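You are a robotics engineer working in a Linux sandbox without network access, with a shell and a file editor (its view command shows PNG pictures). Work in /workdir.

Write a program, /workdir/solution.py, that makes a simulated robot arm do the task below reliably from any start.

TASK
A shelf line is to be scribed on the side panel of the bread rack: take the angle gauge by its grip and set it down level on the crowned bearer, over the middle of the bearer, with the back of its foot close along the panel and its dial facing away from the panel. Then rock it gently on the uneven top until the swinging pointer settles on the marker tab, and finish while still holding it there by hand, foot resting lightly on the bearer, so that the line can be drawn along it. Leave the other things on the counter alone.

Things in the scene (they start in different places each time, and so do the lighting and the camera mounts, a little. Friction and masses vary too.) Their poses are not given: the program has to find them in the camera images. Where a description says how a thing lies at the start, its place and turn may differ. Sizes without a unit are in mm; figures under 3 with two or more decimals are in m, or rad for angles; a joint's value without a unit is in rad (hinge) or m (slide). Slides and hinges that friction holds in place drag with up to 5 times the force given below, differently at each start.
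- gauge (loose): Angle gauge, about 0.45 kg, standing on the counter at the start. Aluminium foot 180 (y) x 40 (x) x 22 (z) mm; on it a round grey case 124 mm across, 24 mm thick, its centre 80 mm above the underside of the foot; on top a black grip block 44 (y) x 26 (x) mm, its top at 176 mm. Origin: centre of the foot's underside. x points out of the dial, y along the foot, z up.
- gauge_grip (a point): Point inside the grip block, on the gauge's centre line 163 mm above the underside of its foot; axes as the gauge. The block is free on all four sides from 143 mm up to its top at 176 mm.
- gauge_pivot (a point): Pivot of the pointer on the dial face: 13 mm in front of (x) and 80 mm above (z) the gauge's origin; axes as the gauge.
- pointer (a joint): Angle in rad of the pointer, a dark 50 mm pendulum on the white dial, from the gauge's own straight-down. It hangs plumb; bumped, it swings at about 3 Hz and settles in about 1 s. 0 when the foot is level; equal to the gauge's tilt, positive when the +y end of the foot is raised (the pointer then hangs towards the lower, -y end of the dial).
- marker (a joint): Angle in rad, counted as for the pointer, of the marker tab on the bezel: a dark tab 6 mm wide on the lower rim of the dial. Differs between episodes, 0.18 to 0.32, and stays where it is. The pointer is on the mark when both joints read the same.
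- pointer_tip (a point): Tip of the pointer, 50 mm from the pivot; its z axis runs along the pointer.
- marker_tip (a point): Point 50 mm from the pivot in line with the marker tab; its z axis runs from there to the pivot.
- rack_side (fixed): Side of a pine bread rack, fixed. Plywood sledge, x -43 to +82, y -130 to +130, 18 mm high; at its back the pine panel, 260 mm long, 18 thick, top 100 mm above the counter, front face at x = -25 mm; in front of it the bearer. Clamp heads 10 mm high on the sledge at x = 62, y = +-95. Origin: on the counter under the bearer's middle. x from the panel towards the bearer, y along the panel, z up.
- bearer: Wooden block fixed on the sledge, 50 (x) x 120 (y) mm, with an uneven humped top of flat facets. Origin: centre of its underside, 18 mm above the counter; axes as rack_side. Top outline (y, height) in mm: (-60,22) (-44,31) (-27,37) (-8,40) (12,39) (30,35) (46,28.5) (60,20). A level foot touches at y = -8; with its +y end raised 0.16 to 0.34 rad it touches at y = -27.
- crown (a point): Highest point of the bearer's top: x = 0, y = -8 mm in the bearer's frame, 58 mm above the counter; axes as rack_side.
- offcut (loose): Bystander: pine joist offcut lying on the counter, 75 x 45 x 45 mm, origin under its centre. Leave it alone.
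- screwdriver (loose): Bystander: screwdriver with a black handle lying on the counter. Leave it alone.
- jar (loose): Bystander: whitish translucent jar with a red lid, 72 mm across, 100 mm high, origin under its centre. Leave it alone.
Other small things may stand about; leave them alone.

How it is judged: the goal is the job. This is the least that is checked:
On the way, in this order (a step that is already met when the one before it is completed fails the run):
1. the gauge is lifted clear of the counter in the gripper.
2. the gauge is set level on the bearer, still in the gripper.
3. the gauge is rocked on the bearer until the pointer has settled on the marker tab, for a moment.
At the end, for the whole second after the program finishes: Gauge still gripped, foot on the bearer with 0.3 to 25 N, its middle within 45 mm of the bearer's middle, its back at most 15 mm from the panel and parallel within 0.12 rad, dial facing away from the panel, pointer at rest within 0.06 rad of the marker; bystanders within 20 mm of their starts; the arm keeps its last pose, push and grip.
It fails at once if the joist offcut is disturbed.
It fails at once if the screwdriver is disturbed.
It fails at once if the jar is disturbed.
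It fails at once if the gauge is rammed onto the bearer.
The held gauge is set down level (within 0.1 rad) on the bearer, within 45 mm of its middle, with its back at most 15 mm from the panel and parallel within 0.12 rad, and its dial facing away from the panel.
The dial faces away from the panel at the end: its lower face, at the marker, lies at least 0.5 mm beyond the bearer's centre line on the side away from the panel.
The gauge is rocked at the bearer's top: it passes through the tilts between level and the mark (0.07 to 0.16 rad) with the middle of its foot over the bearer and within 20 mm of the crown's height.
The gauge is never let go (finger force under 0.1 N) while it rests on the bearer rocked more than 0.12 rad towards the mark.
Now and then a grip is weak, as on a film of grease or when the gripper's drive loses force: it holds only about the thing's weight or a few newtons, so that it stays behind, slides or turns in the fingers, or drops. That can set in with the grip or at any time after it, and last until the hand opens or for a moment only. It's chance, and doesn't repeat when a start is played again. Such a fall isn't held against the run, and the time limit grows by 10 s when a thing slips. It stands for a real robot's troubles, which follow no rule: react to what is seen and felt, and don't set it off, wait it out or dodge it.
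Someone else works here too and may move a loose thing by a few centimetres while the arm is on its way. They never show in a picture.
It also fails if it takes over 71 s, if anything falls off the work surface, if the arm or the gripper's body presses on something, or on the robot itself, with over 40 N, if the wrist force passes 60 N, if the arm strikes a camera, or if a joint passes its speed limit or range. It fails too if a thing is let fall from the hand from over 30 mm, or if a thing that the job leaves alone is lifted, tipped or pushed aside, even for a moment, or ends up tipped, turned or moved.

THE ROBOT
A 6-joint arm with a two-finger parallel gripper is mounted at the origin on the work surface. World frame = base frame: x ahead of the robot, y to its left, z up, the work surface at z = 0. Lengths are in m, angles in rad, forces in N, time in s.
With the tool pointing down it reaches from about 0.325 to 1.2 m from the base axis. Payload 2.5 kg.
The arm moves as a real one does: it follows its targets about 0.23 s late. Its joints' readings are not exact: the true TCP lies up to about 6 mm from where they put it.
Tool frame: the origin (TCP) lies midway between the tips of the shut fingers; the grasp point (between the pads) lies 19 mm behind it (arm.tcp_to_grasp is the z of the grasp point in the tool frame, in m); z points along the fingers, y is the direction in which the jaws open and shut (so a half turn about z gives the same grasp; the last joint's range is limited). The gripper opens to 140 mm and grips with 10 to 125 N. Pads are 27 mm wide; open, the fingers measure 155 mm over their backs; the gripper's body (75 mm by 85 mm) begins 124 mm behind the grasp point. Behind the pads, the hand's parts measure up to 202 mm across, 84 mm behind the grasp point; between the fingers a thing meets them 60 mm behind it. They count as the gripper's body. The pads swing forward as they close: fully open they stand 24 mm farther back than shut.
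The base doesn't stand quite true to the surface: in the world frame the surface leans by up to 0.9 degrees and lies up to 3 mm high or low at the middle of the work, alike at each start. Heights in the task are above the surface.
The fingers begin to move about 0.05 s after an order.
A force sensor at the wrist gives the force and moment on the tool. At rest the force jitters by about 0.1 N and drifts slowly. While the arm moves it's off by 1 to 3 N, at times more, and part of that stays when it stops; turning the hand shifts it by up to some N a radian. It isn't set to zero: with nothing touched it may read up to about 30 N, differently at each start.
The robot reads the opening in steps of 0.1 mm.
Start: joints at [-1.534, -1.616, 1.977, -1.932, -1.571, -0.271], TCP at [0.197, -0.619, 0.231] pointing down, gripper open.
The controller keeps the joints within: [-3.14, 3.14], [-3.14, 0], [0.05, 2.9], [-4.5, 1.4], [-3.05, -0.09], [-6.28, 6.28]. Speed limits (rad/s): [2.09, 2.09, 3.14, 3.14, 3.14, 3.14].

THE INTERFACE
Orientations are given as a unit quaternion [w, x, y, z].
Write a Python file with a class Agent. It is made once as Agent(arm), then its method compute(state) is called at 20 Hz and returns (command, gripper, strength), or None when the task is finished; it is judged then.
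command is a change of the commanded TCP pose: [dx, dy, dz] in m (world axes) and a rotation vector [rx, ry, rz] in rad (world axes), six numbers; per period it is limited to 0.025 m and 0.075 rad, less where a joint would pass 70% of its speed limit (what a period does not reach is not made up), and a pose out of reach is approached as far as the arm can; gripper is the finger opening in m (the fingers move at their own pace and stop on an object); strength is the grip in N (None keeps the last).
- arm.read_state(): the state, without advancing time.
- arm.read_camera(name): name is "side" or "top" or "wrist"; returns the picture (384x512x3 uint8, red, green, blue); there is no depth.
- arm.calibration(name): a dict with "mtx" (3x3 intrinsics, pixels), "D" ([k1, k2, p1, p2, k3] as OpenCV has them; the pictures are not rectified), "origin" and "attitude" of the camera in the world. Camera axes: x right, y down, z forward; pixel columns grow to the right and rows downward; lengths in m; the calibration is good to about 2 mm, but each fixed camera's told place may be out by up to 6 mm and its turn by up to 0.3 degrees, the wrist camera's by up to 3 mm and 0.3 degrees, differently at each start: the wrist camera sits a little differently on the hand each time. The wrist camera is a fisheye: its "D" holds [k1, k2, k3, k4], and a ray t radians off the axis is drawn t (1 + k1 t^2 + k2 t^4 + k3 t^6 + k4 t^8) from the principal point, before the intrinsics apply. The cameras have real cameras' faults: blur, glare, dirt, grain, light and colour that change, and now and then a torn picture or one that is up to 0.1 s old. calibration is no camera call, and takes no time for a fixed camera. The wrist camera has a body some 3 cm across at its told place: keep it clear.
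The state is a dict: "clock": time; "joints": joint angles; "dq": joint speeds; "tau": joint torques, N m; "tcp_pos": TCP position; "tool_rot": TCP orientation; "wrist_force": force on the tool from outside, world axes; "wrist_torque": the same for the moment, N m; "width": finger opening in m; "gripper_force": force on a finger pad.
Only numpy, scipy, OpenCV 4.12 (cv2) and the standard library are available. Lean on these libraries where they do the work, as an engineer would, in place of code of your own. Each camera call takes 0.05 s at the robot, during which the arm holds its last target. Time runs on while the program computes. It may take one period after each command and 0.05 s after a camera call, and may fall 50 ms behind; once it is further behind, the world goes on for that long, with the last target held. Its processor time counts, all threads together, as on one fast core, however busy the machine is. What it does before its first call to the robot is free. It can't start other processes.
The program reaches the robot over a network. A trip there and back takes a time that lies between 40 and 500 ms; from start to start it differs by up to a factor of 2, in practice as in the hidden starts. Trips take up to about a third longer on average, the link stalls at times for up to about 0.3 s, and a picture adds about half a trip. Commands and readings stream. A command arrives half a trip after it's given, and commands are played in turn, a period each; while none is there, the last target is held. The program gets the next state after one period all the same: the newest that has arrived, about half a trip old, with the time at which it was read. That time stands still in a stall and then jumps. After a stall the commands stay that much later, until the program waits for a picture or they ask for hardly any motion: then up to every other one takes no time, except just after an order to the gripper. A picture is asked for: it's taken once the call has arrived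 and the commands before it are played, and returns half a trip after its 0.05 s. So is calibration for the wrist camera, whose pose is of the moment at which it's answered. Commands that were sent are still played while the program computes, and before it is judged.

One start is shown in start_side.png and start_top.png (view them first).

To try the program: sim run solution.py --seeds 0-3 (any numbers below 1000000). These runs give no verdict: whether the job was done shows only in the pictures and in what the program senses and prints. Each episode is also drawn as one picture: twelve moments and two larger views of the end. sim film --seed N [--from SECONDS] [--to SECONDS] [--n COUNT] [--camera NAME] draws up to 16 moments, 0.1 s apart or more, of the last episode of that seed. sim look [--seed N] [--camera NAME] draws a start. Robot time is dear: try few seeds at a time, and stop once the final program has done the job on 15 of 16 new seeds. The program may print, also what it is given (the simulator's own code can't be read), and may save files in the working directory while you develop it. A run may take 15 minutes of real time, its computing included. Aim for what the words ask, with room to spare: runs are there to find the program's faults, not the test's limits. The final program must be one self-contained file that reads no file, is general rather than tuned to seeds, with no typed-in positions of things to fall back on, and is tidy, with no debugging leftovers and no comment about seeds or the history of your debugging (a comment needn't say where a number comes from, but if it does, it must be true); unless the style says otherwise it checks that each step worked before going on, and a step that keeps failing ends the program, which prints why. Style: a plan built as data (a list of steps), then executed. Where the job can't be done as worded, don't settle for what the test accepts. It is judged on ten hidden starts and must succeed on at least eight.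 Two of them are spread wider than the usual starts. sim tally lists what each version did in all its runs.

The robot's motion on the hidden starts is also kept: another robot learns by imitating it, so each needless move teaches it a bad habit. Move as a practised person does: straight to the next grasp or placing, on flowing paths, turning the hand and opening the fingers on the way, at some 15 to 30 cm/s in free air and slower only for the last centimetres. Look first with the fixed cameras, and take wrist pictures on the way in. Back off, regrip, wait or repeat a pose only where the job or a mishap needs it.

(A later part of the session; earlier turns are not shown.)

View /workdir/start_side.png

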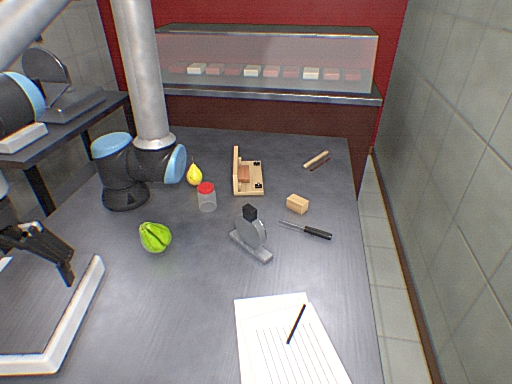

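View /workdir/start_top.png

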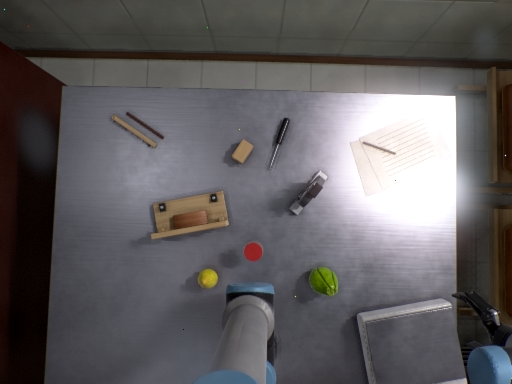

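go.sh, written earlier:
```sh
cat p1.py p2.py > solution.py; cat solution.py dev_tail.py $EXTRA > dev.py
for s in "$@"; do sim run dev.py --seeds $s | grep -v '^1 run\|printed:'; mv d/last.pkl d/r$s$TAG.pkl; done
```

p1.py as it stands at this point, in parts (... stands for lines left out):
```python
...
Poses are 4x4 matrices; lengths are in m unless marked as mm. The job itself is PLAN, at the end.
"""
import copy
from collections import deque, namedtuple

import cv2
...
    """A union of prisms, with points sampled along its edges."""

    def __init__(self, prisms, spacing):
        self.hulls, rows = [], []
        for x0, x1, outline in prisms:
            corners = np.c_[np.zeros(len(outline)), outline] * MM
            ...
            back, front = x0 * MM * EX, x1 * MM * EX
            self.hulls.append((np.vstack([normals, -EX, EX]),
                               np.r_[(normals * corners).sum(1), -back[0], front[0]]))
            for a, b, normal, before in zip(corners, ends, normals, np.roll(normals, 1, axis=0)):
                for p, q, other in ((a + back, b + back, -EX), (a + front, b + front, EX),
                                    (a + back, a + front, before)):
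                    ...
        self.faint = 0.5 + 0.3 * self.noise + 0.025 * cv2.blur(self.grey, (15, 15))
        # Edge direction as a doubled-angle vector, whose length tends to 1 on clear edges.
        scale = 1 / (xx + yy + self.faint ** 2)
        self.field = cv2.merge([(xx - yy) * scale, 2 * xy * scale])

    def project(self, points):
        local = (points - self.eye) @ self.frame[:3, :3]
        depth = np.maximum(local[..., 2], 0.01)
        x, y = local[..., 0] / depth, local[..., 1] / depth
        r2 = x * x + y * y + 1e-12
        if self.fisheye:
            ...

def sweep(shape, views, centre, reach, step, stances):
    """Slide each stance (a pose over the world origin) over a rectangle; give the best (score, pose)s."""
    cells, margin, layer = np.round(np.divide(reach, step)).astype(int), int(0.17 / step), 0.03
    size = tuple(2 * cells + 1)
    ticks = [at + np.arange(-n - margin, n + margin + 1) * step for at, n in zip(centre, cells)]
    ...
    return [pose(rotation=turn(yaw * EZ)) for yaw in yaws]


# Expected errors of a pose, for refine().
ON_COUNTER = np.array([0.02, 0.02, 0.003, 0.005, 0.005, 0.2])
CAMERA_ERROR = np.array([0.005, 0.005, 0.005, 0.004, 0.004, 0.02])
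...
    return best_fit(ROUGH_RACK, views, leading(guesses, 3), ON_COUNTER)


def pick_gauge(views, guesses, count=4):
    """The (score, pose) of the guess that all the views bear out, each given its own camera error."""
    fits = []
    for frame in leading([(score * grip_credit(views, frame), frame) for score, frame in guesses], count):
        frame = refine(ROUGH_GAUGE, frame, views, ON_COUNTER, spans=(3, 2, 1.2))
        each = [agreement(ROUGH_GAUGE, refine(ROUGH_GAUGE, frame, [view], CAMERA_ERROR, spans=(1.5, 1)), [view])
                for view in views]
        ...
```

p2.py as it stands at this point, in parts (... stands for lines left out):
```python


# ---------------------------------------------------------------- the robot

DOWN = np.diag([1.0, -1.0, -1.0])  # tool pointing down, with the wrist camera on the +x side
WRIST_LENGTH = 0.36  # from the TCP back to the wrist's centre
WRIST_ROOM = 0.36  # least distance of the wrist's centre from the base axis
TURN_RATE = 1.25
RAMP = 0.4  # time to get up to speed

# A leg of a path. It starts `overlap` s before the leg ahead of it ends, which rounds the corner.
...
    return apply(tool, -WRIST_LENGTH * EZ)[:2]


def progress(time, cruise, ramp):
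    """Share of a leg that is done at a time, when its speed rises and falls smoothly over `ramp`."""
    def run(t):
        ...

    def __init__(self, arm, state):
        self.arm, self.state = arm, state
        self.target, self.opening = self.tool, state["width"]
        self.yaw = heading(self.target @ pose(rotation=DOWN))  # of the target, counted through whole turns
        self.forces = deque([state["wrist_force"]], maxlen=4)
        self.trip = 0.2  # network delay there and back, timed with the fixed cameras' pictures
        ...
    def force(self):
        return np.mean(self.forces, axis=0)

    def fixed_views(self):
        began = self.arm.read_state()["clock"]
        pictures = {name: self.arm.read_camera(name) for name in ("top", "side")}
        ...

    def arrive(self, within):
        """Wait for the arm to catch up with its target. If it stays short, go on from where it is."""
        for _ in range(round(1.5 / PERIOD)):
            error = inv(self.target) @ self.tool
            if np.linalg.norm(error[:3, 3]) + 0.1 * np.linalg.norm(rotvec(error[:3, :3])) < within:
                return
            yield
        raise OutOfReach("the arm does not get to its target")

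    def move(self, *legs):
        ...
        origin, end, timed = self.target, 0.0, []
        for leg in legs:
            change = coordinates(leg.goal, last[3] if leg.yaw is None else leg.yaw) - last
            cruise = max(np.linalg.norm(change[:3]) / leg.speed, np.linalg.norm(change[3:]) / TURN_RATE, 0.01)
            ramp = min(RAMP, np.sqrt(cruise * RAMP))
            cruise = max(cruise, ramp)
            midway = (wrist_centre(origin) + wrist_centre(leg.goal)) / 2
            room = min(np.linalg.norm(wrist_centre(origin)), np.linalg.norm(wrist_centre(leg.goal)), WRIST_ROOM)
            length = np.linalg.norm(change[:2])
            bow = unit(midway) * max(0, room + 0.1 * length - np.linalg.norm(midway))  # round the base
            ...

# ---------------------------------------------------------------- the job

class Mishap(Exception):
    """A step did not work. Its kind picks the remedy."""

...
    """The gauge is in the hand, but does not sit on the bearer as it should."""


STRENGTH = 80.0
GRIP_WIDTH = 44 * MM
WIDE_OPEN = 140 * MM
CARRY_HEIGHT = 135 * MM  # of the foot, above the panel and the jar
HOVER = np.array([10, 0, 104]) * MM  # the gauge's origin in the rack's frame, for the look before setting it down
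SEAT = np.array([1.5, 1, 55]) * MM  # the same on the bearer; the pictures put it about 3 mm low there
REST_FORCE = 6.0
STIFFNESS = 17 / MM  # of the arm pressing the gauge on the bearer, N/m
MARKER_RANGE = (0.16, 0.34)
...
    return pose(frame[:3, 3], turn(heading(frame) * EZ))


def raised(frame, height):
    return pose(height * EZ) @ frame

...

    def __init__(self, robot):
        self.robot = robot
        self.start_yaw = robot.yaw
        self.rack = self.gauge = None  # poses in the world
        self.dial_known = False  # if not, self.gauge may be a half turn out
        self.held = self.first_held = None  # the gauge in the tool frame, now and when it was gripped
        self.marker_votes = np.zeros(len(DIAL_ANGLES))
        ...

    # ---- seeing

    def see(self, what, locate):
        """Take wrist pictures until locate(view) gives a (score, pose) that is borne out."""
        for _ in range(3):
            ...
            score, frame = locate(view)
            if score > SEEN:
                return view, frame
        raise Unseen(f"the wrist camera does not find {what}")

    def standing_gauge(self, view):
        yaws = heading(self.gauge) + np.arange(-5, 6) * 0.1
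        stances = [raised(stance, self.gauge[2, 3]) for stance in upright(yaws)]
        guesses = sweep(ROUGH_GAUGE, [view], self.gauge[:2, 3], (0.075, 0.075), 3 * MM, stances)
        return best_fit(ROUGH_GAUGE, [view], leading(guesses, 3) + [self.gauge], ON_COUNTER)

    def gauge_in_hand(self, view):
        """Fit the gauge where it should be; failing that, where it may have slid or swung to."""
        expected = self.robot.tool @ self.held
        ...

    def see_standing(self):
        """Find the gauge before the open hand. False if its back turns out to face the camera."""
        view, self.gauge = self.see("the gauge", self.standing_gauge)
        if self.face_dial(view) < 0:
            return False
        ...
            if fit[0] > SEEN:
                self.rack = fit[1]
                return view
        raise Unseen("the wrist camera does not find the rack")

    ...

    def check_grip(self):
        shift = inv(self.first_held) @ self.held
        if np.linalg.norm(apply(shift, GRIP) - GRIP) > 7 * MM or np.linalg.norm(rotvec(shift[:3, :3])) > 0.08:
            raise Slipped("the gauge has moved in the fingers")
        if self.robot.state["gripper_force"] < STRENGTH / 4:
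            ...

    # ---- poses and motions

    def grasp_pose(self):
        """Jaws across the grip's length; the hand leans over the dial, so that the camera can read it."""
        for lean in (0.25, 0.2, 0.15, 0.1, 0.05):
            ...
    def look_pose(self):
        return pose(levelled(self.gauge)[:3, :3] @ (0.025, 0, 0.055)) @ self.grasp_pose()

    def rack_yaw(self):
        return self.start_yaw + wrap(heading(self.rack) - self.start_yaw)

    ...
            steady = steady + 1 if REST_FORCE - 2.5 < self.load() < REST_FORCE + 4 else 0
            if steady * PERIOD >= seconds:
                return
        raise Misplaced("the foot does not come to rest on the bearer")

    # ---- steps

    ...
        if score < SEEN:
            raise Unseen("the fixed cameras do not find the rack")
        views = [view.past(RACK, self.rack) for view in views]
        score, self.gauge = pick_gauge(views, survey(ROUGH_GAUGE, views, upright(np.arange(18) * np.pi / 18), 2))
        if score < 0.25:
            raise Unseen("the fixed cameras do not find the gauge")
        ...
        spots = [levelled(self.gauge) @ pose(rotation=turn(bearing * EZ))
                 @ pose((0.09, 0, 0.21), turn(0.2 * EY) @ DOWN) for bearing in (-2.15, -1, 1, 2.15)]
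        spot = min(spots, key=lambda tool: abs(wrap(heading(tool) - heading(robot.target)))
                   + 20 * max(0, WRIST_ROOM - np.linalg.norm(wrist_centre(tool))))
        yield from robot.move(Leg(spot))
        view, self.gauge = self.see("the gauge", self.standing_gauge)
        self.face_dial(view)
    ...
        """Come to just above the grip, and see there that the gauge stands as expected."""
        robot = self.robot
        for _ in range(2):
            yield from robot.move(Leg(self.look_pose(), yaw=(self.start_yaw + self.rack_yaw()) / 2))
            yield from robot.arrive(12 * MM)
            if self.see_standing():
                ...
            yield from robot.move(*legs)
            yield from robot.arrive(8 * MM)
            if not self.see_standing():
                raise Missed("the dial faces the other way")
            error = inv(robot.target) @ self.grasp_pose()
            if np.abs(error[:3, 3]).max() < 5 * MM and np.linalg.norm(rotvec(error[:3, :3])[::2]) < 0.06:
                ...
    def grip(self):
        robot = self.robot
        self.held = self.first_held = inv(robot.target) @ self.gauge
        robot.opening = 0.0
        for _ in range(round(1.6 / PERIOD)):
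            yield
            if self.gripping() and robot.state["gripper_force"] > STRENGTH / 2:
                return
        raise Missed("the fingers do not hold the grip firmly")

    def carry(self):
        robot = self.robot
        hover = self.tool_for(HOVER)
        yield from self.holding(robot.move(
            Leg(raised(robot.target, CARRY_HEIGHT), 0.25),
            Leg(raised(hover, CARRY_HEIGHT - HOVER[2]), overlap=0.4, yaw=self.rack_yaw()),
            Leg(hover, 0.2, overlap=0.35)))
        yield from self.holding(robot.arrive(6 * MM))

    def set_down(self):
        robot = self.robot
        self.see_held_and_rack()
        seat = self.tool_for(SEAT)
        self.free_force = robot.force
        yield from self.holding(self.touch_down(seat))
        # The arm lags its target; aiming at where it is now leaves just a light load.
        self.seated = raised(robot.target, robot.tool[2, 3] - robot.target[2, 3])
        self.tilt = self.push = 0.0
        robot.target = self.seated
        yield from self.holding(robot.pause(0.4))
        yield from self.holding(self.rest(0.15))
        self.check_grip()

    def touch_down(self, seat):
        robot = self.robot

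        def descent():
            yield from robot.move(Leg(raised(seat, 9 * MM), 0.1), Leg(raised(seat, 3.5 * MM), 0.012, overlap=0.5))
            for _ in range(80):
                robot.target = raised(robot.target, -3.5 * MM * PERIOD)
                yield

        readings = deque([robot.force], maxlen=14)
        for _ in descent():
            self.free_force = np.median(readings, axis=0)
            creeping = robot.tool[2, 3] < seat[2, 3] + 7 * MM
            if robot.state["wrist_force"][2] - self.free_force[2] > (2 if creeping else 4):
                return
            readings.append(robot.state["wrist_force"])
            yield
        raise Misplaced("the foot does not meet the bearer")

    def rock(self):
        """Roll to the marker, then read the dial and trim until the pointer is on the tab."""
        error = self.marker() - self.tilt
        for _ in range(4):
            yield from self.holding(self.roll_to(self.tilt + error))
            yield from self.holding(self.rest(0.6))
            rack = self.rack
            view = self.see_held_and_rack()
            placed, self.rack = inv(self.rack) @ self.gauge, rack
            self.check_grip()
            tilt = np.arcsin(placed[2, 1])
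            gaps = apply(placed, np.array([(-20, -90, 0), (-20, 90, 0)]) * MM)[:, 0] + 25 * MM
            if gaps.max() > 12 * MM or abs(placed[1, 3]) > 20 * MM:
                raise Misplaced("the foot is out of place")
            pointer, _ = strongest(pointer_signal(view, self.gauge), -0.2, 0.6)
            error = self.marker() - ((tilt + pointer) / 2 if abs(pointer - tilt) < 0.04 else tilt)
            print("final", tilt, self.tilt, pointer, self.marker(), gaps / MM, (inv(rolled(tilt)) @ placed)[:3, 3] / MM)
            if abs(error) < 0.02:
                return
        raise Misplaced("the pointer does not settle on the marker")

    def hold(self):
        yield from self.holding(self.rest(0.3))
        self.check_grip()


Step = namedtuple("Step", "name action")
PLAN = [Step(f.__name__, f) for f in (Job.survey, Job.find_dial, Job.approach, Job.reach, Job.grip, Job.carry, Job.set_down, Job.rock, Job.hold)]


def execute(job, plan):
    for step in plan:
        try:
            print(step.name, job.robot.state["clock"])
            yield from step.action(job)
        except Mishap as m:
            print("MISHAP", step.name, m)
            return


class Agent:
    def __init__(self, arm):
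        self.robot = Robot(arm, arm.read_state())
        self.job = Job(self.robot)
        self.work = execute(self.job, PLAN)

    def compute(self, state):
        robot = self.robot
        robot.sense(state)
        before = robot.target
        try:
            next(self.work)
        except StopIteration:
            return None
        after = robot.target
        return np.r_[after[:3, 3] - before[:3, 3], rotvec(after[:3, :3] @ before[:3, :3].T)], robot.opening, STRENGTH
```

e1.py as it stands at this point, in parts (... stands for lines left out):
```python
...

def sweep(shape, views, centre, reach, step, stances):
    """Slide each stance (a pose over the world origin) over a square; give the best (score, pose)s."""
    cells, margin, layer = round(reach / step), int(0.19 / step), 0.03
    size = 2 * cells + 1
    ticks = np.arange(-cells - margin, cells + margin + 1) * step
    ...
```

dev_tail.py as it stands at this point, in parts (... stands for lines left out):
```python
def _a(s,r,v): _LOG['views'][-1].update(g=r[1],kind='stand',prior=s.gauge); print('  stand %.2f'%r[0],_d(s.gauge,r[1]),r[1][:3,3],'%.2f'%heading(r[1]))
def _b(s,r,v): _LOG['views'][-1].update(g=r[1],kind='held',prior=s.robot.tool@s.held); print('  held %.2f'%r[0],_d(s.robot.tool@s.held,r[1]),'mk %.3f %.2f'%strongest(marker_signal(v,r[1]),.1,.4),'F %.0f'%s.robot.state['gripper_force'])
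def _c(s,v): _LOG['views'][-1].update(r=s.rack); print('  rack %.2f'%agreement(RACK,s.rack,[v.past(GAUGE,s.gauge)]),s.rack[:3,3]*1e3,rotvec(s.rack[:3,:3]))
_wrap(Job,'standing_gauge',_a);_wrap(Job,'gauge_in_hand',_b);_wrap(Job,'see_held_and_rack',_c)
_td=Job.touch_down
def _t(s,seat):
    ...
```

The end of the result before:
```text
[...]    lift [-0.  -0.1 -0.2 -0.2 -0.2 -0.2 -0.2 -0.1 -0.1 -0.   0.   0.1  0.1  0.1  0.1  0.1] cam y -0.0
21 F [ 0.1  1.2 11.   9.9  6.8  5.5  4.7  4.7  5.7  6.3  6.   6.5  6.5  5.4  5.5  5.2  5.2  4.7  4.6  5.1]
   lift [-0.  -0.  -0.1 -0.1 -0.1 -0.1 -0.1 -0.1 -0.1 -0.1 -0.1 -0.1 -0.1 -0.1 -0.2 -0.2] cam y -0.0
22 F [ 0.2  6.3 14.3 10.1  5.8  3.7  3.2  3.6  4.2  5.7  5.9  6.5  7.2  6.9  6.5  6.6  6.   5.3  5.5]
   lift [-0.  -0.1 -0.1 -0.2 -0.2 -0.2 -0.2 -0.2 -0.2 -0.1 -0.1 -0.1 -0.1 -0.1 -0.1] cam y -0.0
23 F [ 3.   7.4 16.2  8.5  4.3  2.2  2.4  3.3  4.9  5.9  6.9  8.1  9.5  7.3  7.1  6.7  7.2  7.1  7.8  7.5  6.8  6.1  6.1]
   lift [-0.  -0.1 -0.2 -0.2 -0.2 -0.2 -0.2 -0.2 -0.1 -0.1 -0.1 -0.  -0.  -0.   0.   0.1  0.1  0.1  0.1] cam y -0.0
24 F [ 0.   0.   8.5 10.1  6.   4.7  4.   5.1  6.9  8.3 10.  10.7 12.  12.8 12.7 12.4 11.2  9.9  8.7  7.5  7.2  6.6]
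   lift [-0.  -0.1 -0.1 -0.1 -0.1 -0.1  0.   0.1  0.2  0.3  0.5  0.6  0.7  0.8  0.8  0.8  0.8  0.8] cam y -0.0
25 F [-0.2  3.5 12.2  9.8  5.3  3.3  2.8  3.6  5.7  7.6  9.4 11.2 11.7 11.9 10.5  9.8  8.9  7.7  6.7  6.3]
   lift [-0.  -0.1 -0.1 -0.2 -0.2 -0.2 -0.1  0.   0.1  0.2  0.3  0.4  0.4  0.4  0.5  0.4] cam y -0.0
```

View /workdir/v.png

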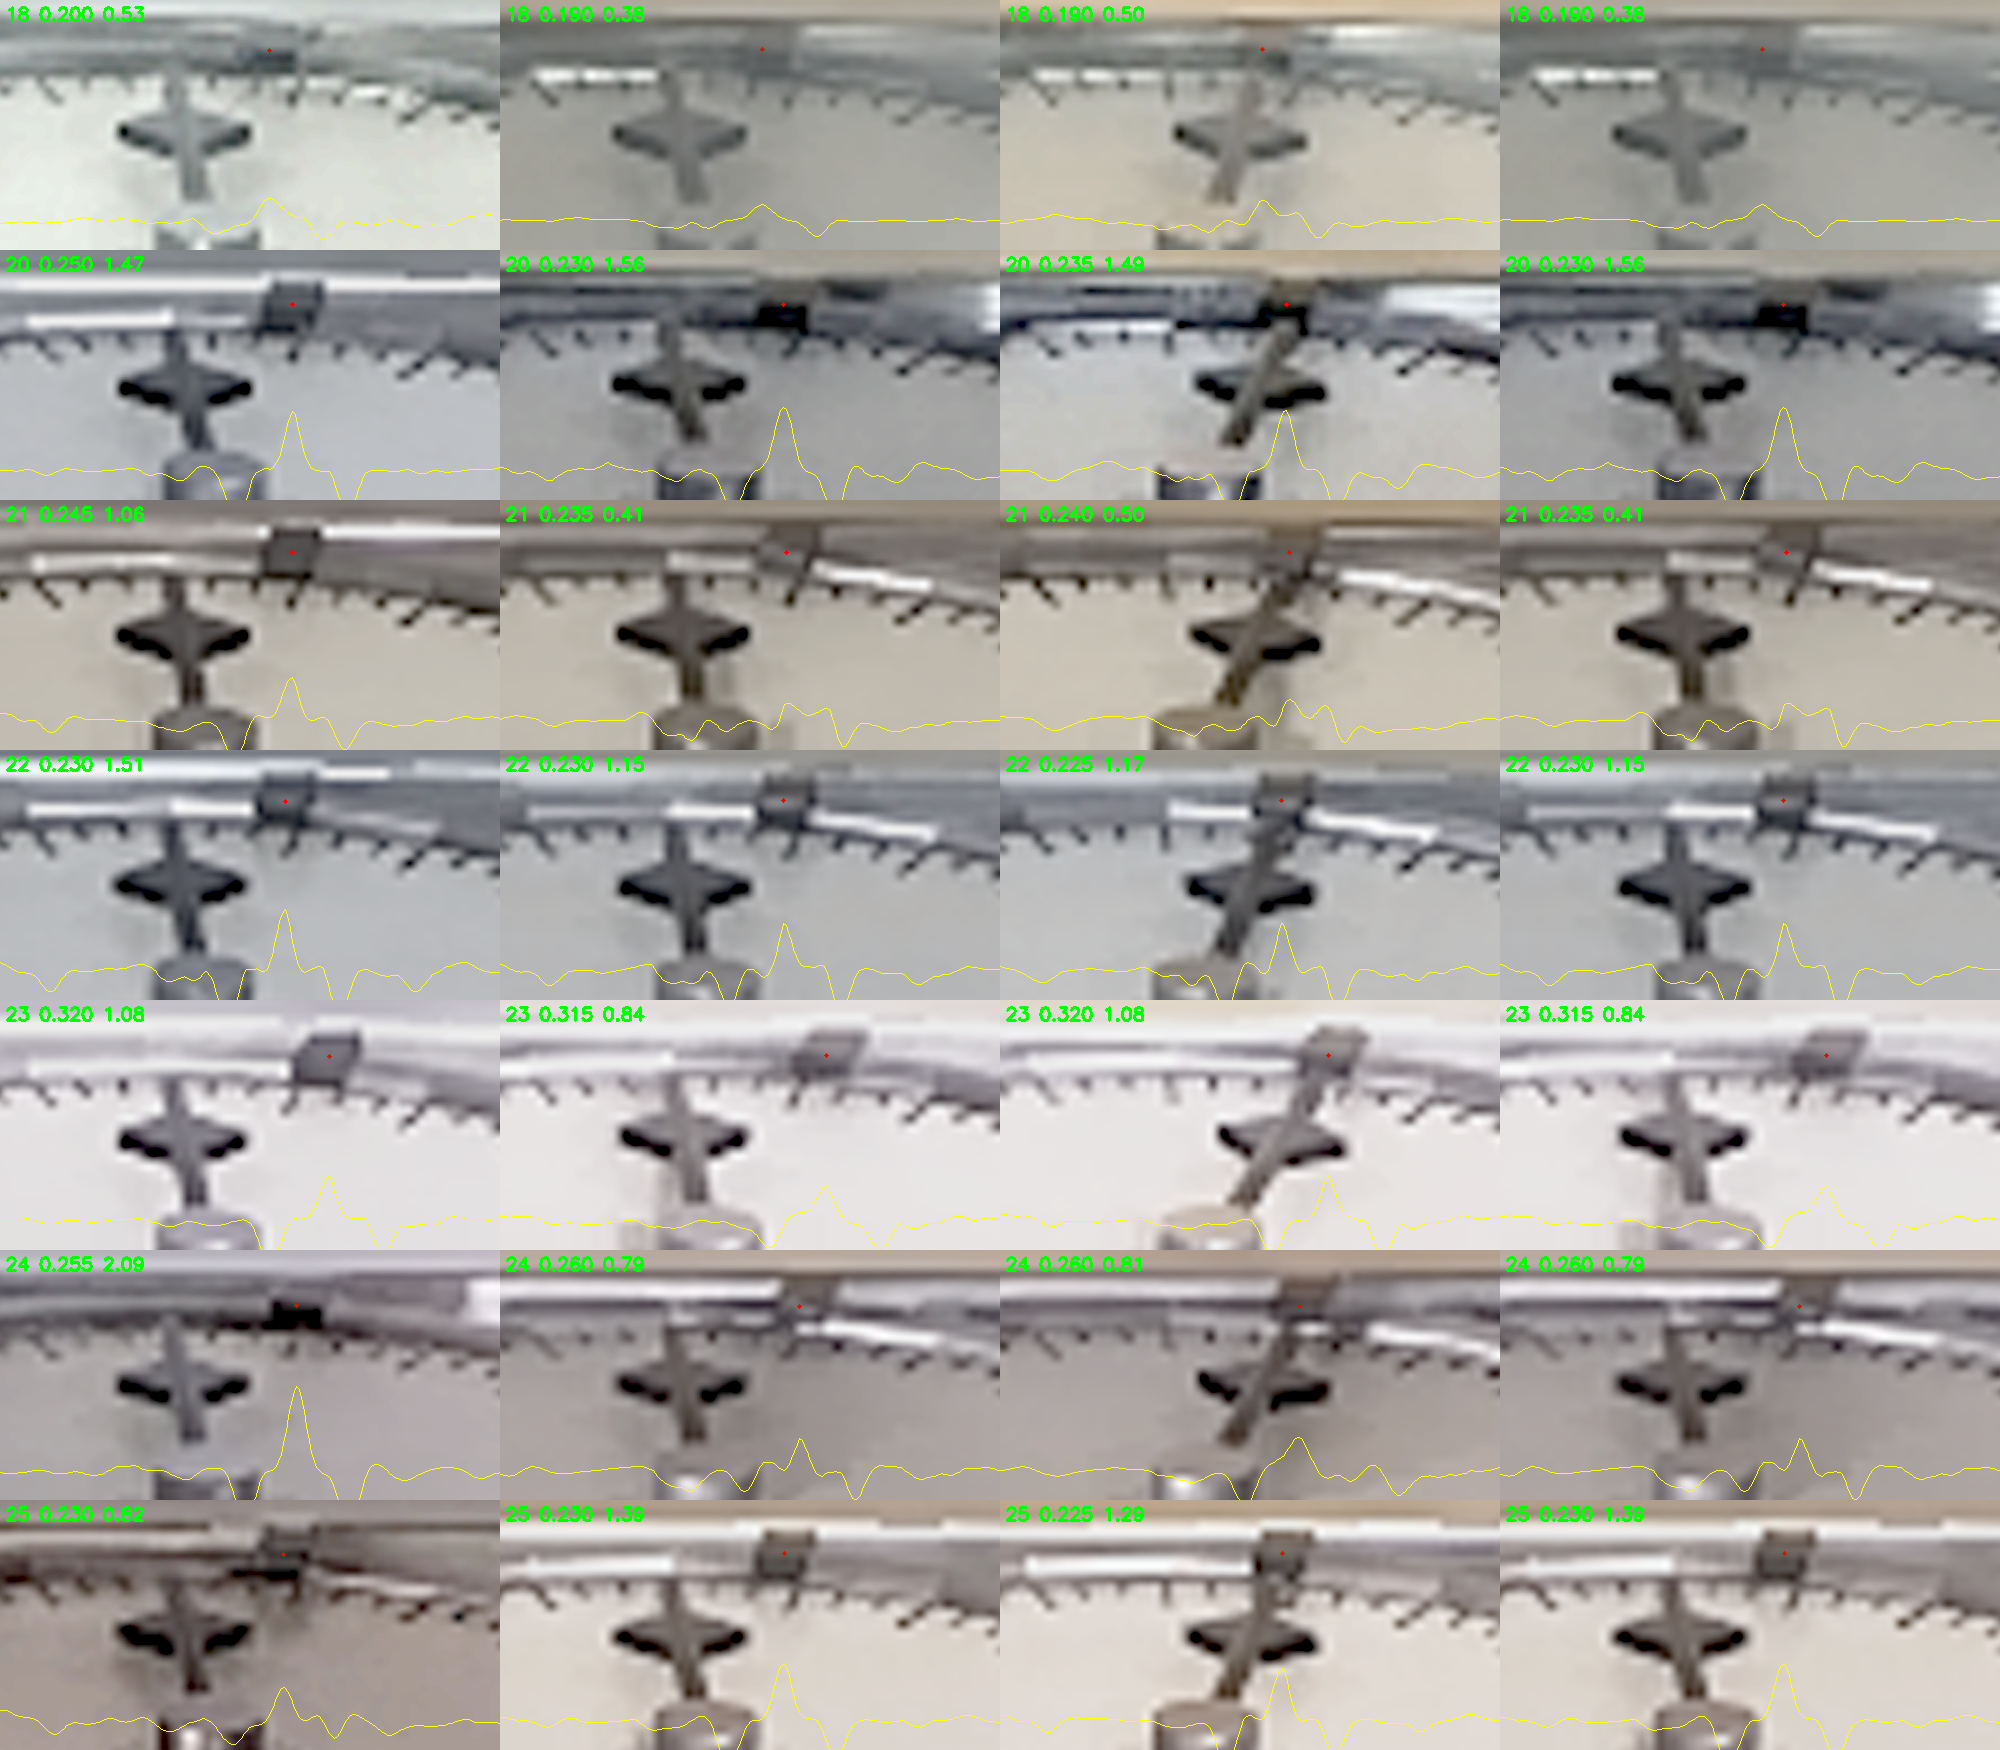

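```bash
cd /workdir; python3 - <<'E'
def between(a,b,new):
    global s
    i=s.index(a);j=s.index(b,i) if b else len(s);s=s[:i]+new+s[j:]
def rep(a,b):
    global s
    assert a in s,a
    s=s.replace(a,b)
s=open('p1.py').read()
rep("self.hulls, rows = [], []","self.hulls, self.corners, rows = [], [], []")
rep("            for a, b, normal, before in","            self.corners.append(np.vstack([corners + back, corners + front]))\n            for a, b, normal, before in")
rep('''2 * xy * scale])
''','''2 * xy * scale])
        for shape, place in self.blockers:
            for corners in shape.corners:
                outline = cv2.convexHull(self.project(apply(place, corners)).astype(np.int32))
                cv2.fillConvexPoly(self.field, outline, (0, 0))
''')
rep("def pick_gauge(views, guesses, count=4):","def pick_gauge(views, guesses, count=4, slack=ON_COUNTER):")
rep("frame = refine(ROUGH_GAUGE, frame, views, ON_COUNTER, spans=(3, 2, 1.2))","frame = refine(ROUGH_GAUGE, frame, views, slack, PIVOT[2] * EZ, spans=(3, 2, 1.2))")
rep('''# Expected errors of a pose''','''def lying(yaws, slope, height):
    """The gauge on its side, with its grip end raised by `slope` and its case over the world origin."""
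    return [pose(height * EZ, turn(yaw * EZ) @ turn((slope - np.pi / 2) * EY)) @ pose(-PIVOT[2] * EZ)
            for yaw in yaws]


STANDING = upright(np.arange(18) * np.pi / 18)
FALLEN = [stance for slope, height in ((-0.04, 0.017), (0.2, 0.035), (-0.25, 0.038))
          for stance in lying(np.arange(30) * np.pi / 15, slope, height)]

# Expected errors of a pose''')
open('p1.py','w').write(s)

s=open('p2.py').read()
rep("TURN_RATE = 1.25\n","TURN_ARM = 0.225  # a turn by 1 rad takes as long as a move by this much\n")
rep("cruise = max(np.linalg.norm(change[:3]) / leg.speed, np.linalg.norm(change[3:]) / TURN_RATE, 0.01)","cruise = max(np.linalg.norm(change[:3]), TURN_ARM * np.linalg.norm(change[3:]), MM) / leg.speed")
rep('''        self.target, self.opening = self.tool, state["width"]
''','''        self.sent = self.target = self.tool
        self.opening = state["width"]
''')
rep('''    def fixed_views''','''    def command(self):
        """The change of the target since the last command."""
        before, self.sent = self.sent, self.target
        return np.r_[self.sent[:3, 3] - before[:3, 3], rotvec(self.sent[:3, :3] @ before[:3, :3].T)]

    def fixed_views''')
rep('''        raise OutOfReach(''','''        self.sent = self.target = self.tool
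        raise Mishap(''')
rep("range(round(1.5 / PERIOD)):\n            error","range(round(2 / PERIOD)):\n            error")
between("class Mishap","STRENGTH =","")
rep('''# ---------------------------------------------------------------- the robot
''','''# ---------------------------------------------------------------- what can go wrong

class Mishap(Exception):
    """A step did not work. Unless a subclass calls for a remedy, the step is tried again."""


class Missed(Mishap):
    """The gauge stands before the hand, but is not properly in the fingers."""


class Lost(Mishap):
    """The gauge has left the hand, or is not where it was."""


class Gone(Mishap):
    """The gauge does not stand anywhere under the hand."""


class Toppled(Mishap):
    """The gauge lies on its side."""


class Unseated(Mishap):
    """The gauge is in the hand, but has not come down on the bearer."""


class Slipped(Mishap):
    """The gauge is on the bearer, but out of place or poorly held."""


# ---------------------------------------------------------------- the robot
''')
s=s.replace("raise Unseen(","raise Mishap(")
rep("[1.5, 1, 55]) * MM  # the same on the bearer; the pictures put it about 3 mm low there","[1.5, 1, 54]) * MM  # the same on the bearer; the pictures put it about 4 mm low there")
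rep("WIDE_OPEN = 140 * MM","WIDE_OPEN, AJAR = 140 * MM, 76 * MM")
rep('''def raised(''','''def trued(frame):
    """The pose without its tilt, if that is no more than the noise of a fit."""
    return levelled(frame) if frame[2, 2] > np.cos(0.035) else frame


def raised(''')
rep('''        self.start_yaw = robot.yaw
''','''        self.start, self.start_yaw = robot.target, robot.yaw
''')
rep('''        self.dial_known = False''','''        self.home = None  # where the gauge was first gripped: a free place on the counter
        self.dial_known = False''')
rep("def see(self, what, locate):","def see(self, what, locate, mishap=Mishap):")
rep('raise Mishap(f"the wrist camera','raise mishap(f"the wrist camera')
rep('self.standing_gauge)','self.standing_gauge, Lost)')
between("    def standing_gauge","    def gauge_in_hand",'''    def resting_gauge(self, view):
        """Fit the gauge within a few centimetres of where it was."""
        known = trued(self.gauge)
        stances = [spin @ pose(known[2, 3] * EZ, known[:3, :3]) for spin in upright(np.arange(-5, 6) * 0.1)]
        guesses = sweep(ROUGH_GAUGE, [view], known[:2, 3], (0.066, 0.066), 3 * MM, stances)
        slack = ON_COUNTER if np.isclose(known[2, 2], 1) else LOOSE
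        return best_fit(ROUGH_GAUGE, [view], leading(guesses, 3) + [known], slack, PIVOT[2] * EZ)

    def dropped_gauge(self, view):
        """Fit the gauge where it may have landed on its foot: on the counter below, or on the bearer."""
        guesses = sweep(ROUGH_GAUGE, [view], self.gauge[:2, 3], (0.13, 0.13), 5 * MM, STANDING)
        fits = [best_fit(ROUGH_GAUGE, [view], leading(guesses, 4) + [self.gauge], ON_COUNTER)]
        if np.linalg.norm((self.gauge - self.rack)[:2, 3]) < 0.1:
            stances = [pose(rotation=self.rack[:3, :3]) @ rolled(tilt) @ pose(SEAT)
                       for tilt in np.arange(-4, 5) * 0.1]
            guesses = sweep(ROUGH_GAUGE, [view], self.rack[:2, 3], (0.03, 0.05), 3 * MM, stances)
            fits.append(best_fit(ROUGH_GAUGE, [view], leading(guesses, 3), LOOSE, PIVOT[2] * EZ))
        return winner(fits)

''')
s=s.replace("self.standing_gauge","self.resting_gauge")
rep("> 7 * MM or np.linalg.norm(rotvec(shift[:3, :3])) > 0.08","> 12 * MM or np.linalg.norm(rotvec(shift[:3, :3])) > 0.15")
between("    def grasp_pose","    def rack_yaw",'''    def grasp_pose(self, point=GRIP + 2 * MM * EZ, leans=(0.25, 0.2, 0.15, 0.1, 0.05)):
        """Jaws across the grip's length; the hand leans over the dial, so that the camera can read it."""
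        tools = [trued(self.gauge) @ pose(point, turn(lean * EY) @ DOWN) @ pose(-self.robot.arm.tcp_to_grasp * EZ)
                 for lean in leans]
        return min(tools, key=cramp)

    def look_pose(self, height=0.055):
        return pose(levelled(self.gauge)[:3, :3] @ (0.025, 0, height)) @ self.grasp_pose()

    def middle_yaw(self):
        """Headings within half a turn of this one cost the least turning, on the way in and on to the rack."""
        return (self.start_yaw + self.rack_yaw()) / 2

''')
rep("yaw=(self.start_yaw + self.rack_yaw()) / 2)","yaw=self.middle_yaw())")
rep('''
                   + 20 * max(0, WRIST_ROOM - np.linalg.norm(wrist_centre(tool))))''',' + 20 * cramp(tool))')
rep('''def progress(''','''def cramp(tool):
    """By how much a tool pose brings the wrist too near the base."""
    return max(0.0, WRIST_ROOM - np.linalg.norm(wrist_centre(tool)))


def progress(''')
rep("room = min(np.linalg.norm(wrist_centre(origin)), np.linalg.norm(wrist_centre(leg.goal)), WRIST_ROOM)","room = WRIST_ROOM - max(cramp(origin), cramp(leg.goal))")
rep('raise Misplaced("the foot does not come to rest on the bearer")\n','''raise Unseated("the foot does not come to rest on the bearer")

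    def touch_down(self, seat):
        """Lower the gauge to about a tool pose, creeping for the last millimetres, until it bears."""
        robot = self.robot

        def descent():
            yield from robot.move(Leg(raised(seat, 9 * MM), 0.1), Leg(raised(seat, 3.5 * MM), 0.012, overlap=0.5))
            while robot.target[2, 3] > seat[2, 3] - 12 * MM:
                robot.target = raised(robot.target, -1.1 * MM * PERIOD / (robot.trip + 0.15))
                yield

        readings = deque([robot.force], maxlen=14)
        for _ in self.holding(descent()):
            self.free_force = np.median(readings, axis=0)
            creeping = robot.tool[2, 3] < seat[2, 3] + 7 * MM
            if robot.state["wrist_force"][2] - self.free_force[2] > (2 if creeping else 4):
                # The arm lags its target; aiming at where it is now leaves just a light load.
                robot.target = raised(robot.target, min(robot.tool[2, 3] - robot.target[2, 3], 15 * MM))
                yield from self.holding(robot.pause(robot.trip + 0.35))
                return
            readings.append(robot.state["wrist_force"])
            yield

''')
rep("upright(np.arange(18) * np.pi / 18), 2))","STANDING, 2))")
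rep("range(round(1.6 / PERIOD))","range(round((robot.trip + 1.1) / PERIOD))")
rep('''        robot.opening = 0.0
        for _ in''','''        self.home = levelled(self.gauge) if self.home is None else self.home
        robot.opening = 0.0
        for _ in''')
between("    def carry",None,'''    def carry(self):
        """Up over whatever stands about, across, and down to just above the bearer."""
        robot, hover = self.robot, self.tool_for(HOVER)
        above = raised(hover, CARRY_HEIGHT - HOVER[2])
        legs = [Leg(raised(robot.target, above[2, 3] - robot.target[2, 3]), 0.25),
                Leg(above, overlap=0.4, yaw=self.rack_yaw()), Leg(hover, 0.2, overlap=0.35)]
        if np.linalg.norm((hover - robot.target)[:2, 3]) < 0.03 and abs(robot.yaw - self.rack_yaw()) < 0.2:
            legs = legs[2:]
        yield from self.holding(robot.move(*legs))
        yield from self.holding(robot.arrive(6 * MM))

    def set_down(self):
        self.see_held_and_rack()
        yield from self.touch_down(self.tool_for(SEAT))
        self.seated, self.tilt, self.push = self.robot.target, 0.0, 0.0
        yield from self.holding(self.rest(0.1))
        self.check_grip()

    def rock(self):
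        """Roll to the marker, then read the dial and trim until the pointer is on the tab."""
        error = self.marker() - self.tilt
        for _ in range(4):
            yield from self.holding(self.roll_to(min(self.tilt + error, 0.37)))
            yield from self.holding(self.rest(0.6))
            rack = self.rack
            view = self.see_held_and_rack()
            placed, self.rack = inv(self.rack) @ self.gauge, rack
            self.check_grip()
            gaps = apply(placed, FOOT_BACK)[:, 0] - PANEL_FACE
            if gaps.max() > 12 * MM or abs(placed[1, 3]) > 20 * MM or placed[0, 0] < np.cos(0.07):
                raise Slipped("the foot is out of place")
            # The pointer hangs plumb, so the gauge's tilt against the rack is a second reading of it.
            tilt = np.arcsin(placed[2, 1])
            pointer, _ = strongest(pointer_signal(view, self.gauge), tilt - 0.04, tilt + 0.04)
            error = self.marker() - (tilt + pointer) / 2
            if abs(error) < 0.025:
                print(f"pointer {pointer:.3f} rad, marker {self.marker():.3f} rad, "
                      f"back {gaps.min() / MM:.1f} to {gaps.max() / MM:.1f} mm from the panel")
                return
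        raise Slipped("the pointer does not settle on the marker")

    def hold(self):
        yield from self.holding(self.rest(0.2))
        self.check_grip()
        print(f"holding, with {self.load():.1f} N on the bearer")

    # ---- steps after a mishap

    def let_go(self):
        robot = self.robot
        robot.opening = max(robot.opening, AJAR)
        for _ in range(round(1.5 / PERIOD)):
            yield
            if robot.state["width"] > AJAR - 10 * MM:
                return
        raise Mishap("the fingers do not open")

    def unrock(self):
        """Roll back on to the facet next to the crown, where the gauge can stand by itself."""
        yield from self.holding(self.roll_to(-0.05))
        yield from self.holding(self.rest(0.3))
        self.see_held()

    def look_below(self):
        """Look down from above the place where the gauge went missing."""
        robot = self.robot
        if robot.opening == 0:
            self.gauge = robot.tool @ self.held
        self.gauge = raised(levelled(self.gauge), -self.gauge[2, 3])
        robot.opening, self.dial_known = WIDE_OPEN, False
        spot = self.look_pose(0.14)
        yield from robot.move(Leg(raised(robot.target, spot[2, 3] - robot.target[2, 3]), 0.2), Leg(spot, overlap=0.4))
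        yield from robot.arrive(8 * MM)
        view = robot.wrist_view()
        score, self.gauge = self.dropped_gauge(view)
        if score < 0.45:
            raise Gone("the gauge does not stand under the hand")
        self.face_dial(view)

    def look_around(self):
        """Get out of the fixed cameras' way, and seek the gauge, standing or fallen."""
        robot = self.robot
        clear = raised(self.start, robot.target[2, 3] - self.start[2, 3])
        yield from robot.move(Leg(clear, yaw=self.start_yaw))
        views = [view.past(RACK, self.rack) for view in robot.fixed_views()]
        score, self.gauge = winner([pick_gauge(views, survey(ROUGH_GAUGE, views, STANDING, 2)),
                                    pick_gauge(views, survey(ROUGH_GAUGE, views, FALLEN, 2), 8, LOOSE)])
        if score < 0.22:
            raise Mishap("the fixed cameras do not find the gauge")
        if self.gauge[2, 2] < 0.7:
            raise Toppled("the gauge has fallen over")
        self.face_dial(views[1])

    def reach_fallen(self):
        """Bring the fingers round the grip from above, with their tips short of the counter."""
        robot = self.robot
        point, leans = GRIP + (13 * MM, 0, 5 * MM), (1.05, 1.2, 1.35, 1.5)
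        yield from robot.move(Leg(raised(self.grasp_pose(point, leans), 0.16), yaw=self.middle_yaw()))
        for height in (0.05, 0.0):
            yield from robot.arrive(4 * MM)
            _, self.gauge = self.see("the fallen gauge", self.resting_gauge, Lost)
            robot.opening = AJAR
            yield from robot.move(Leg(raised(self.grasp_pose(point, leans), height), 0.07 + 2 * height))
        yield from robot.arrive(3 * MM)

    def stand_up(self):
        """Turn the gauge upright in the air, and stand it where it stood at first."""
        robot = self.robot
        place = max((self.home, self.home @ HALF_TURN),
                    key=lambda frame: np.linalg.norm(wrist_centre(frame @ inv(self.held))))
        above = raised(place @ inv(self.held), CARRY_HEIGHT)
        yield from self.holding(robot.move(Leg(raised(robot.target, above[2, 3] - robot.target[2, 3]), 0.2),
                                           Leg(above, 0.17, overlap=0.4, yaw=self.middle_yaw())))
        yield from self.holding(robot.arrive(4 * MM))
        _, self.gauge = self.see("the gauge in the hand", lambda view: self.gauge_in_hand(view, ROUGH_GAUGE))
        self.held = inv(robot.tool) @ self.gauge
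        yield from self.touch_down(raised(place @ inv(self.held), 4 * MM))


# ---------------------------------------------------------------- the plan

FETCH = [Job.find_dial, Job.approach]
TAKE = [Job.reach, Job.grip]
PLACE = [Job.carry, Job.set_down, Job.rock, Job.hold]
PLAN = [Job.survey, *FETCH, *TAKE, *PLACE]

# What replaces the rest of the plan after each kind of mishap.
REMEDIES = {
    Missed: [Job.let_go, *TAKE, *PLACE],
    Lost: [Job.look_below, *FETCH, *TAKE, *PLACE],
    Gone: [Job.look_around, *FETCH, *TAKE, *PLACE],
    Toppled: [Job.reach_fallen, Job.grip_fallen, Job.stand_up, Job.let_go, Job.look_below, *FETCH, *TAKE, *PLACE],
    Unseated: PLACE,
    Slipped: [Job.unrock, Job.let_go, *TAKE, *PLACE],
}
TRIES = 4


def execute(job, plan):
    steps, failures = deque(plan), Counter()
    while steps:
        step = steps[0]
        try:
            yield from step(job)
            steps.popleft()
        except Mishap as mishap:
            print(f"{step.__name__}: {mishap}")
            failures[step] += 1
            if failures[step] == TRIES:
                print(f"giving up: {step.__name__} has failed {TRIES} times")
                return
            steps = deque(REMEDIES.get(type(mishap), steps))


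class Agent:
    def __init__(self, arm):
        self.robot = Robot(arm, arm.read_state())
        self.job = Job(self.robot)
        self.work = execute(self.job, PLAN)

    def compute(self, state):
        self.robot.sense(state)
        try:
            next(self.work)
        except StopIteration:
            return None
        return self.robot.command(), self.robot.opening, STRENGTH
''')
rep('''    def stand_up''','''    def grip_fallen(self):
        try:
            yield from self.grip()
        except Missed as miss:
            raise Lost(str(miss)) from miss

    def stand_up''')
rep('''4 * MM))


# ---------------------------------------------------------------- the plan''','''4 * MM))
        self.gauge = place


# ---------------------------------------------------------------- the plan''')
rep('raise Missed("the dial faces the other way")','raise Lost("the dial faces the other way")')
rep("REST_FORCE = 6.0","FOOT_BACK = np.array([(-20, -90, 0), (-20, 90, 0)]) * MM\nPANEL_FACE = -25 * MM\nREST_FORCE = 6.0")
open('p2.py','w').write(s)
s=open('p1.py').read();rep("import deque,","import Counter, deque,");rep("int(0.17 / step)","int(0.19 / step)");open('p1.py','w').write(s)
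s=open('dev_tail.py').read()
rep("_wrap(Job,'standing_gauge',_a)","_wrap(Job,'resting_gauge',_a);_wrap(Job,'dropped_gauge',_a)")
s+='''
_pg=pick_gauge
def pick_gauge(*a):
    r=_pg(*a);print('  pick %.2f'%r[0],r[1][:3,3],r[1][:3,2]);return r
'''
open('dev_tail.py','w').write(s)
E
inj(){ cat > inj_$1.py <<E
_A2=Agent
class Agent(_A2):
    n=None
    def compute(s,st):
        r=super().compute(st)
        if r is None: return r
        j,ro=s.job,s.robot
        if s.n is None and j.held is not None and ($2): s.n=$3; print('  INJECT',st['clock'])
        if s.n: s.n-=1; return $4
        return r
E
}
inj stay "ro.target[2,3]>0.146 and st['gripper_force']>40" 12 "r[0],0.05,10"
inj drop "st['tcp_pos'][2]>.25 and np.linalg.norm(ro.target[:2,3]-j.home[:2,3])>.07" 6 "r[0],0.05,10"
cat > inj_slip.py <<'E'
_cg=Job.check_grip
def _cg2(s):
    if s.tilt>.1 and not hasattr(s,'once'): s.once=1; raise Slipped('injected')
    _cg(s)
Job.check_grip=_cg2
E
EXTRA=inj_stay.py TAG=a bash go.sh 26; EXTRA=inj_slip.py TAG=b bash go.sh 27; EXTRA=inj_drop.py TAG=c bash go.sh 21
```

```text
seed 26: ran (26.42 s, 0.51 s of it while the program computed)
  peaks (forces smoothed over 0.04 s; joint_speed as a share of its limit): {'wrist_N': 7.55, 'joint_speed': 0.46}
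      pick 0.51 [ 0.494  0.243 -0.003] [-0.    -0.001  1.   ]
      stand 0.55 [-10.    2.5  -0.5] mm [ 4. -1. 21.] mrad [ 0.499  0.252 -0.004] -1.80
      stand 0.53 [ 0.4 -0.6 -0.4] mm [-4.  6. -7.] mrad [ 0.499  0.253 -0.007] -1.81
      INJECT 8.0583
    carry: the gauge has left the fingers
      stand 0.59 [-7.  -5.1 -4.2] mm [   1.   -5. 3104.] mrad [ 0.498  0.252 -0.004] 1.33
      stand 0.54 [2.  0.6 1.2] mm [1. 0. 3.] mrad [ 0.499  0.25  -0.003] -1.80
      stand 0.56 [-1.4 -0.5 -0.6] mm [-3.  7. -8.] mrad [ 0.499  0.253 -0.007] -1.81
      held 0.61 [1.3 0.8 0.5] mm [  3. -11.  -2.] mrad mk 0.115 0.14 F 79
      rack 0.65 [ 574.911 -265.529    1.678] [0.001 0.002 0.126]
      touch at -0.3 mm, t 21.6
      held 0.58 [ 0.1 -0.1  0. ] mm [ 0. -1. -3.] mrad mk 0.105 0.19 F 80
      rack 0.65 [ 575.184 -265.734    2.493] [0.002 0.008 0.125]
    pointer 0.200 rad, marker 0.210 rad, back 6.0 to 6.1 mm from the panel
    holding, with 6.1 N on the bearer
      end load 6.2
seed 26 drawn, picture: /workdir/pics/film_41_26.png
seed 27: ran (32.62 s, 0.33 s of it while the program computed)
  peaks (forces smoothed over 0.04 s; joint_speed as a share of its limit): {'wrist_N': 12.37, 'joint_speed': 0.59}; upsets: ['gauge was moved 32 mm at 3.2 s']
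      pick 0.40 [ 0.476 -0.114  0.   ] [-0.003  0.002  1.   ]
      stand 0.63 [ 29.5 -20.2  -6.9] mm [-9.  9. 20.] mrad [ 0.455 -0.085 -0.007] 2.80
      stand 0.63 [0.4 2.4 1. ] mm [ 5. -1. -1.] mrad [ 0.455 -0.086 -0.007] 2.80
      held 0.65 [ 0.2 -7.2 -0.9] mm [ 3. -3.  2.] mrad mk 0.270 1.29 F 80
      rack 0.65 [475.426 198.851  -3.618] [-0.005 -0.005 -0.099]
      touch at -0.3 mm, t 14.7
      held 0.66 [ 0.4 -0.   0.3] mm [ 1. -2. -2.] mrad mk 0.270 1.47 F 81
      rack 0.73 [476.446 199.058  -2.816] [-0.005 -0.005 -0.102]
    rock: injected
      held 0.66 [-0.5  0.2 -0.2] mm [2. 3. 1.] mrad mk 0.275 1.35 F 81
      stand 0.60 [ 0.4 -2.1  0.9] mm [ -7.  -4. -12.] mrad [0.477 0.198 0.051] -0.11
      held 0.65 [-0.2  1.7 -1.2] mm [19. -6.  4.] mrad mk 0.265 1.02 F 79
      rack 0.68 [475.478 198.714  -2.809] [-0.005 -0.008 -0.1  ]
      touch at -1.0 mm, t 27.6
      held 0.67 [0.  0.7 0.1] mm [11. -0. -4.] mrad mk 0.270 1.46 F 80
      rack 0.71 [476.323 199.119  -3.047] [-0.003 -0.007 -0.103]
    pointer 0.275 rad, marker 0.265 rad, back 5.6 to 5.8 mm from the panel
    holding, with 5.2 N on the bearer
      end load 5.1
seed 27 drawn, picture: /workdir/pics/film_42_27.png
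seed 21: stopped at 22.18 s: the arm or the gripper's body pressed on something with over 40 N (gripper body on jar_c2) (22.18 s, 0.79 s of it while the program computed)
  peaks (forces smoothed over 0.04 s; joint_speed as a share of its limit): {'wrist_N': 41.17, 'joint_speed': 0.37}
      pick 0.37 [ 0.558  0.296 -0.001] [0.003 0.002 1.   ]
      stand 0.63 [-4.3  0.2 -4.9] mm [ -3. -12.  45.] mrad [ 0.554  0.295 -0.006] 0.42
      stand 0.60 [-0.6 -0.9  1.2] mm [-0.  5. -1.] mrad [ 0.554  0.293 -0.007] 0.42
      INJECT 8.625
    carry: the gauge has left the fingers
      stand 0.22 [106.3 -55.   -0.3] mm [   1.    4. -242.] mrad [ 0.678  0.114 -0.   ] -0.00
    look_below: the gauge does not stand under the hand
      pick 0.17 [ 0.722 -0.062 -0.013] [-0.008 -0.014  1.   ]
      pick 0.52 [0.577 0.142 0.015] [-0.953 -0.292 -0.083]
    look_around: the gauge has fallen over
      stand 0.64 [-3.7 -0.7  0.8] mm [ 46. 138.  25.] mrad [0.577 0.141 0.012] 0.34
      stand 0.67 [ 5.9 -1.1 -0.4] mm [  4. -98. -28.] mrad [0.578 0.14  0.018] 0.35
seed 21 drawn, picture: /workdir/pics/film_43_21.png
mv: cannot stat 'd/last.pkl': No such file or directory
```

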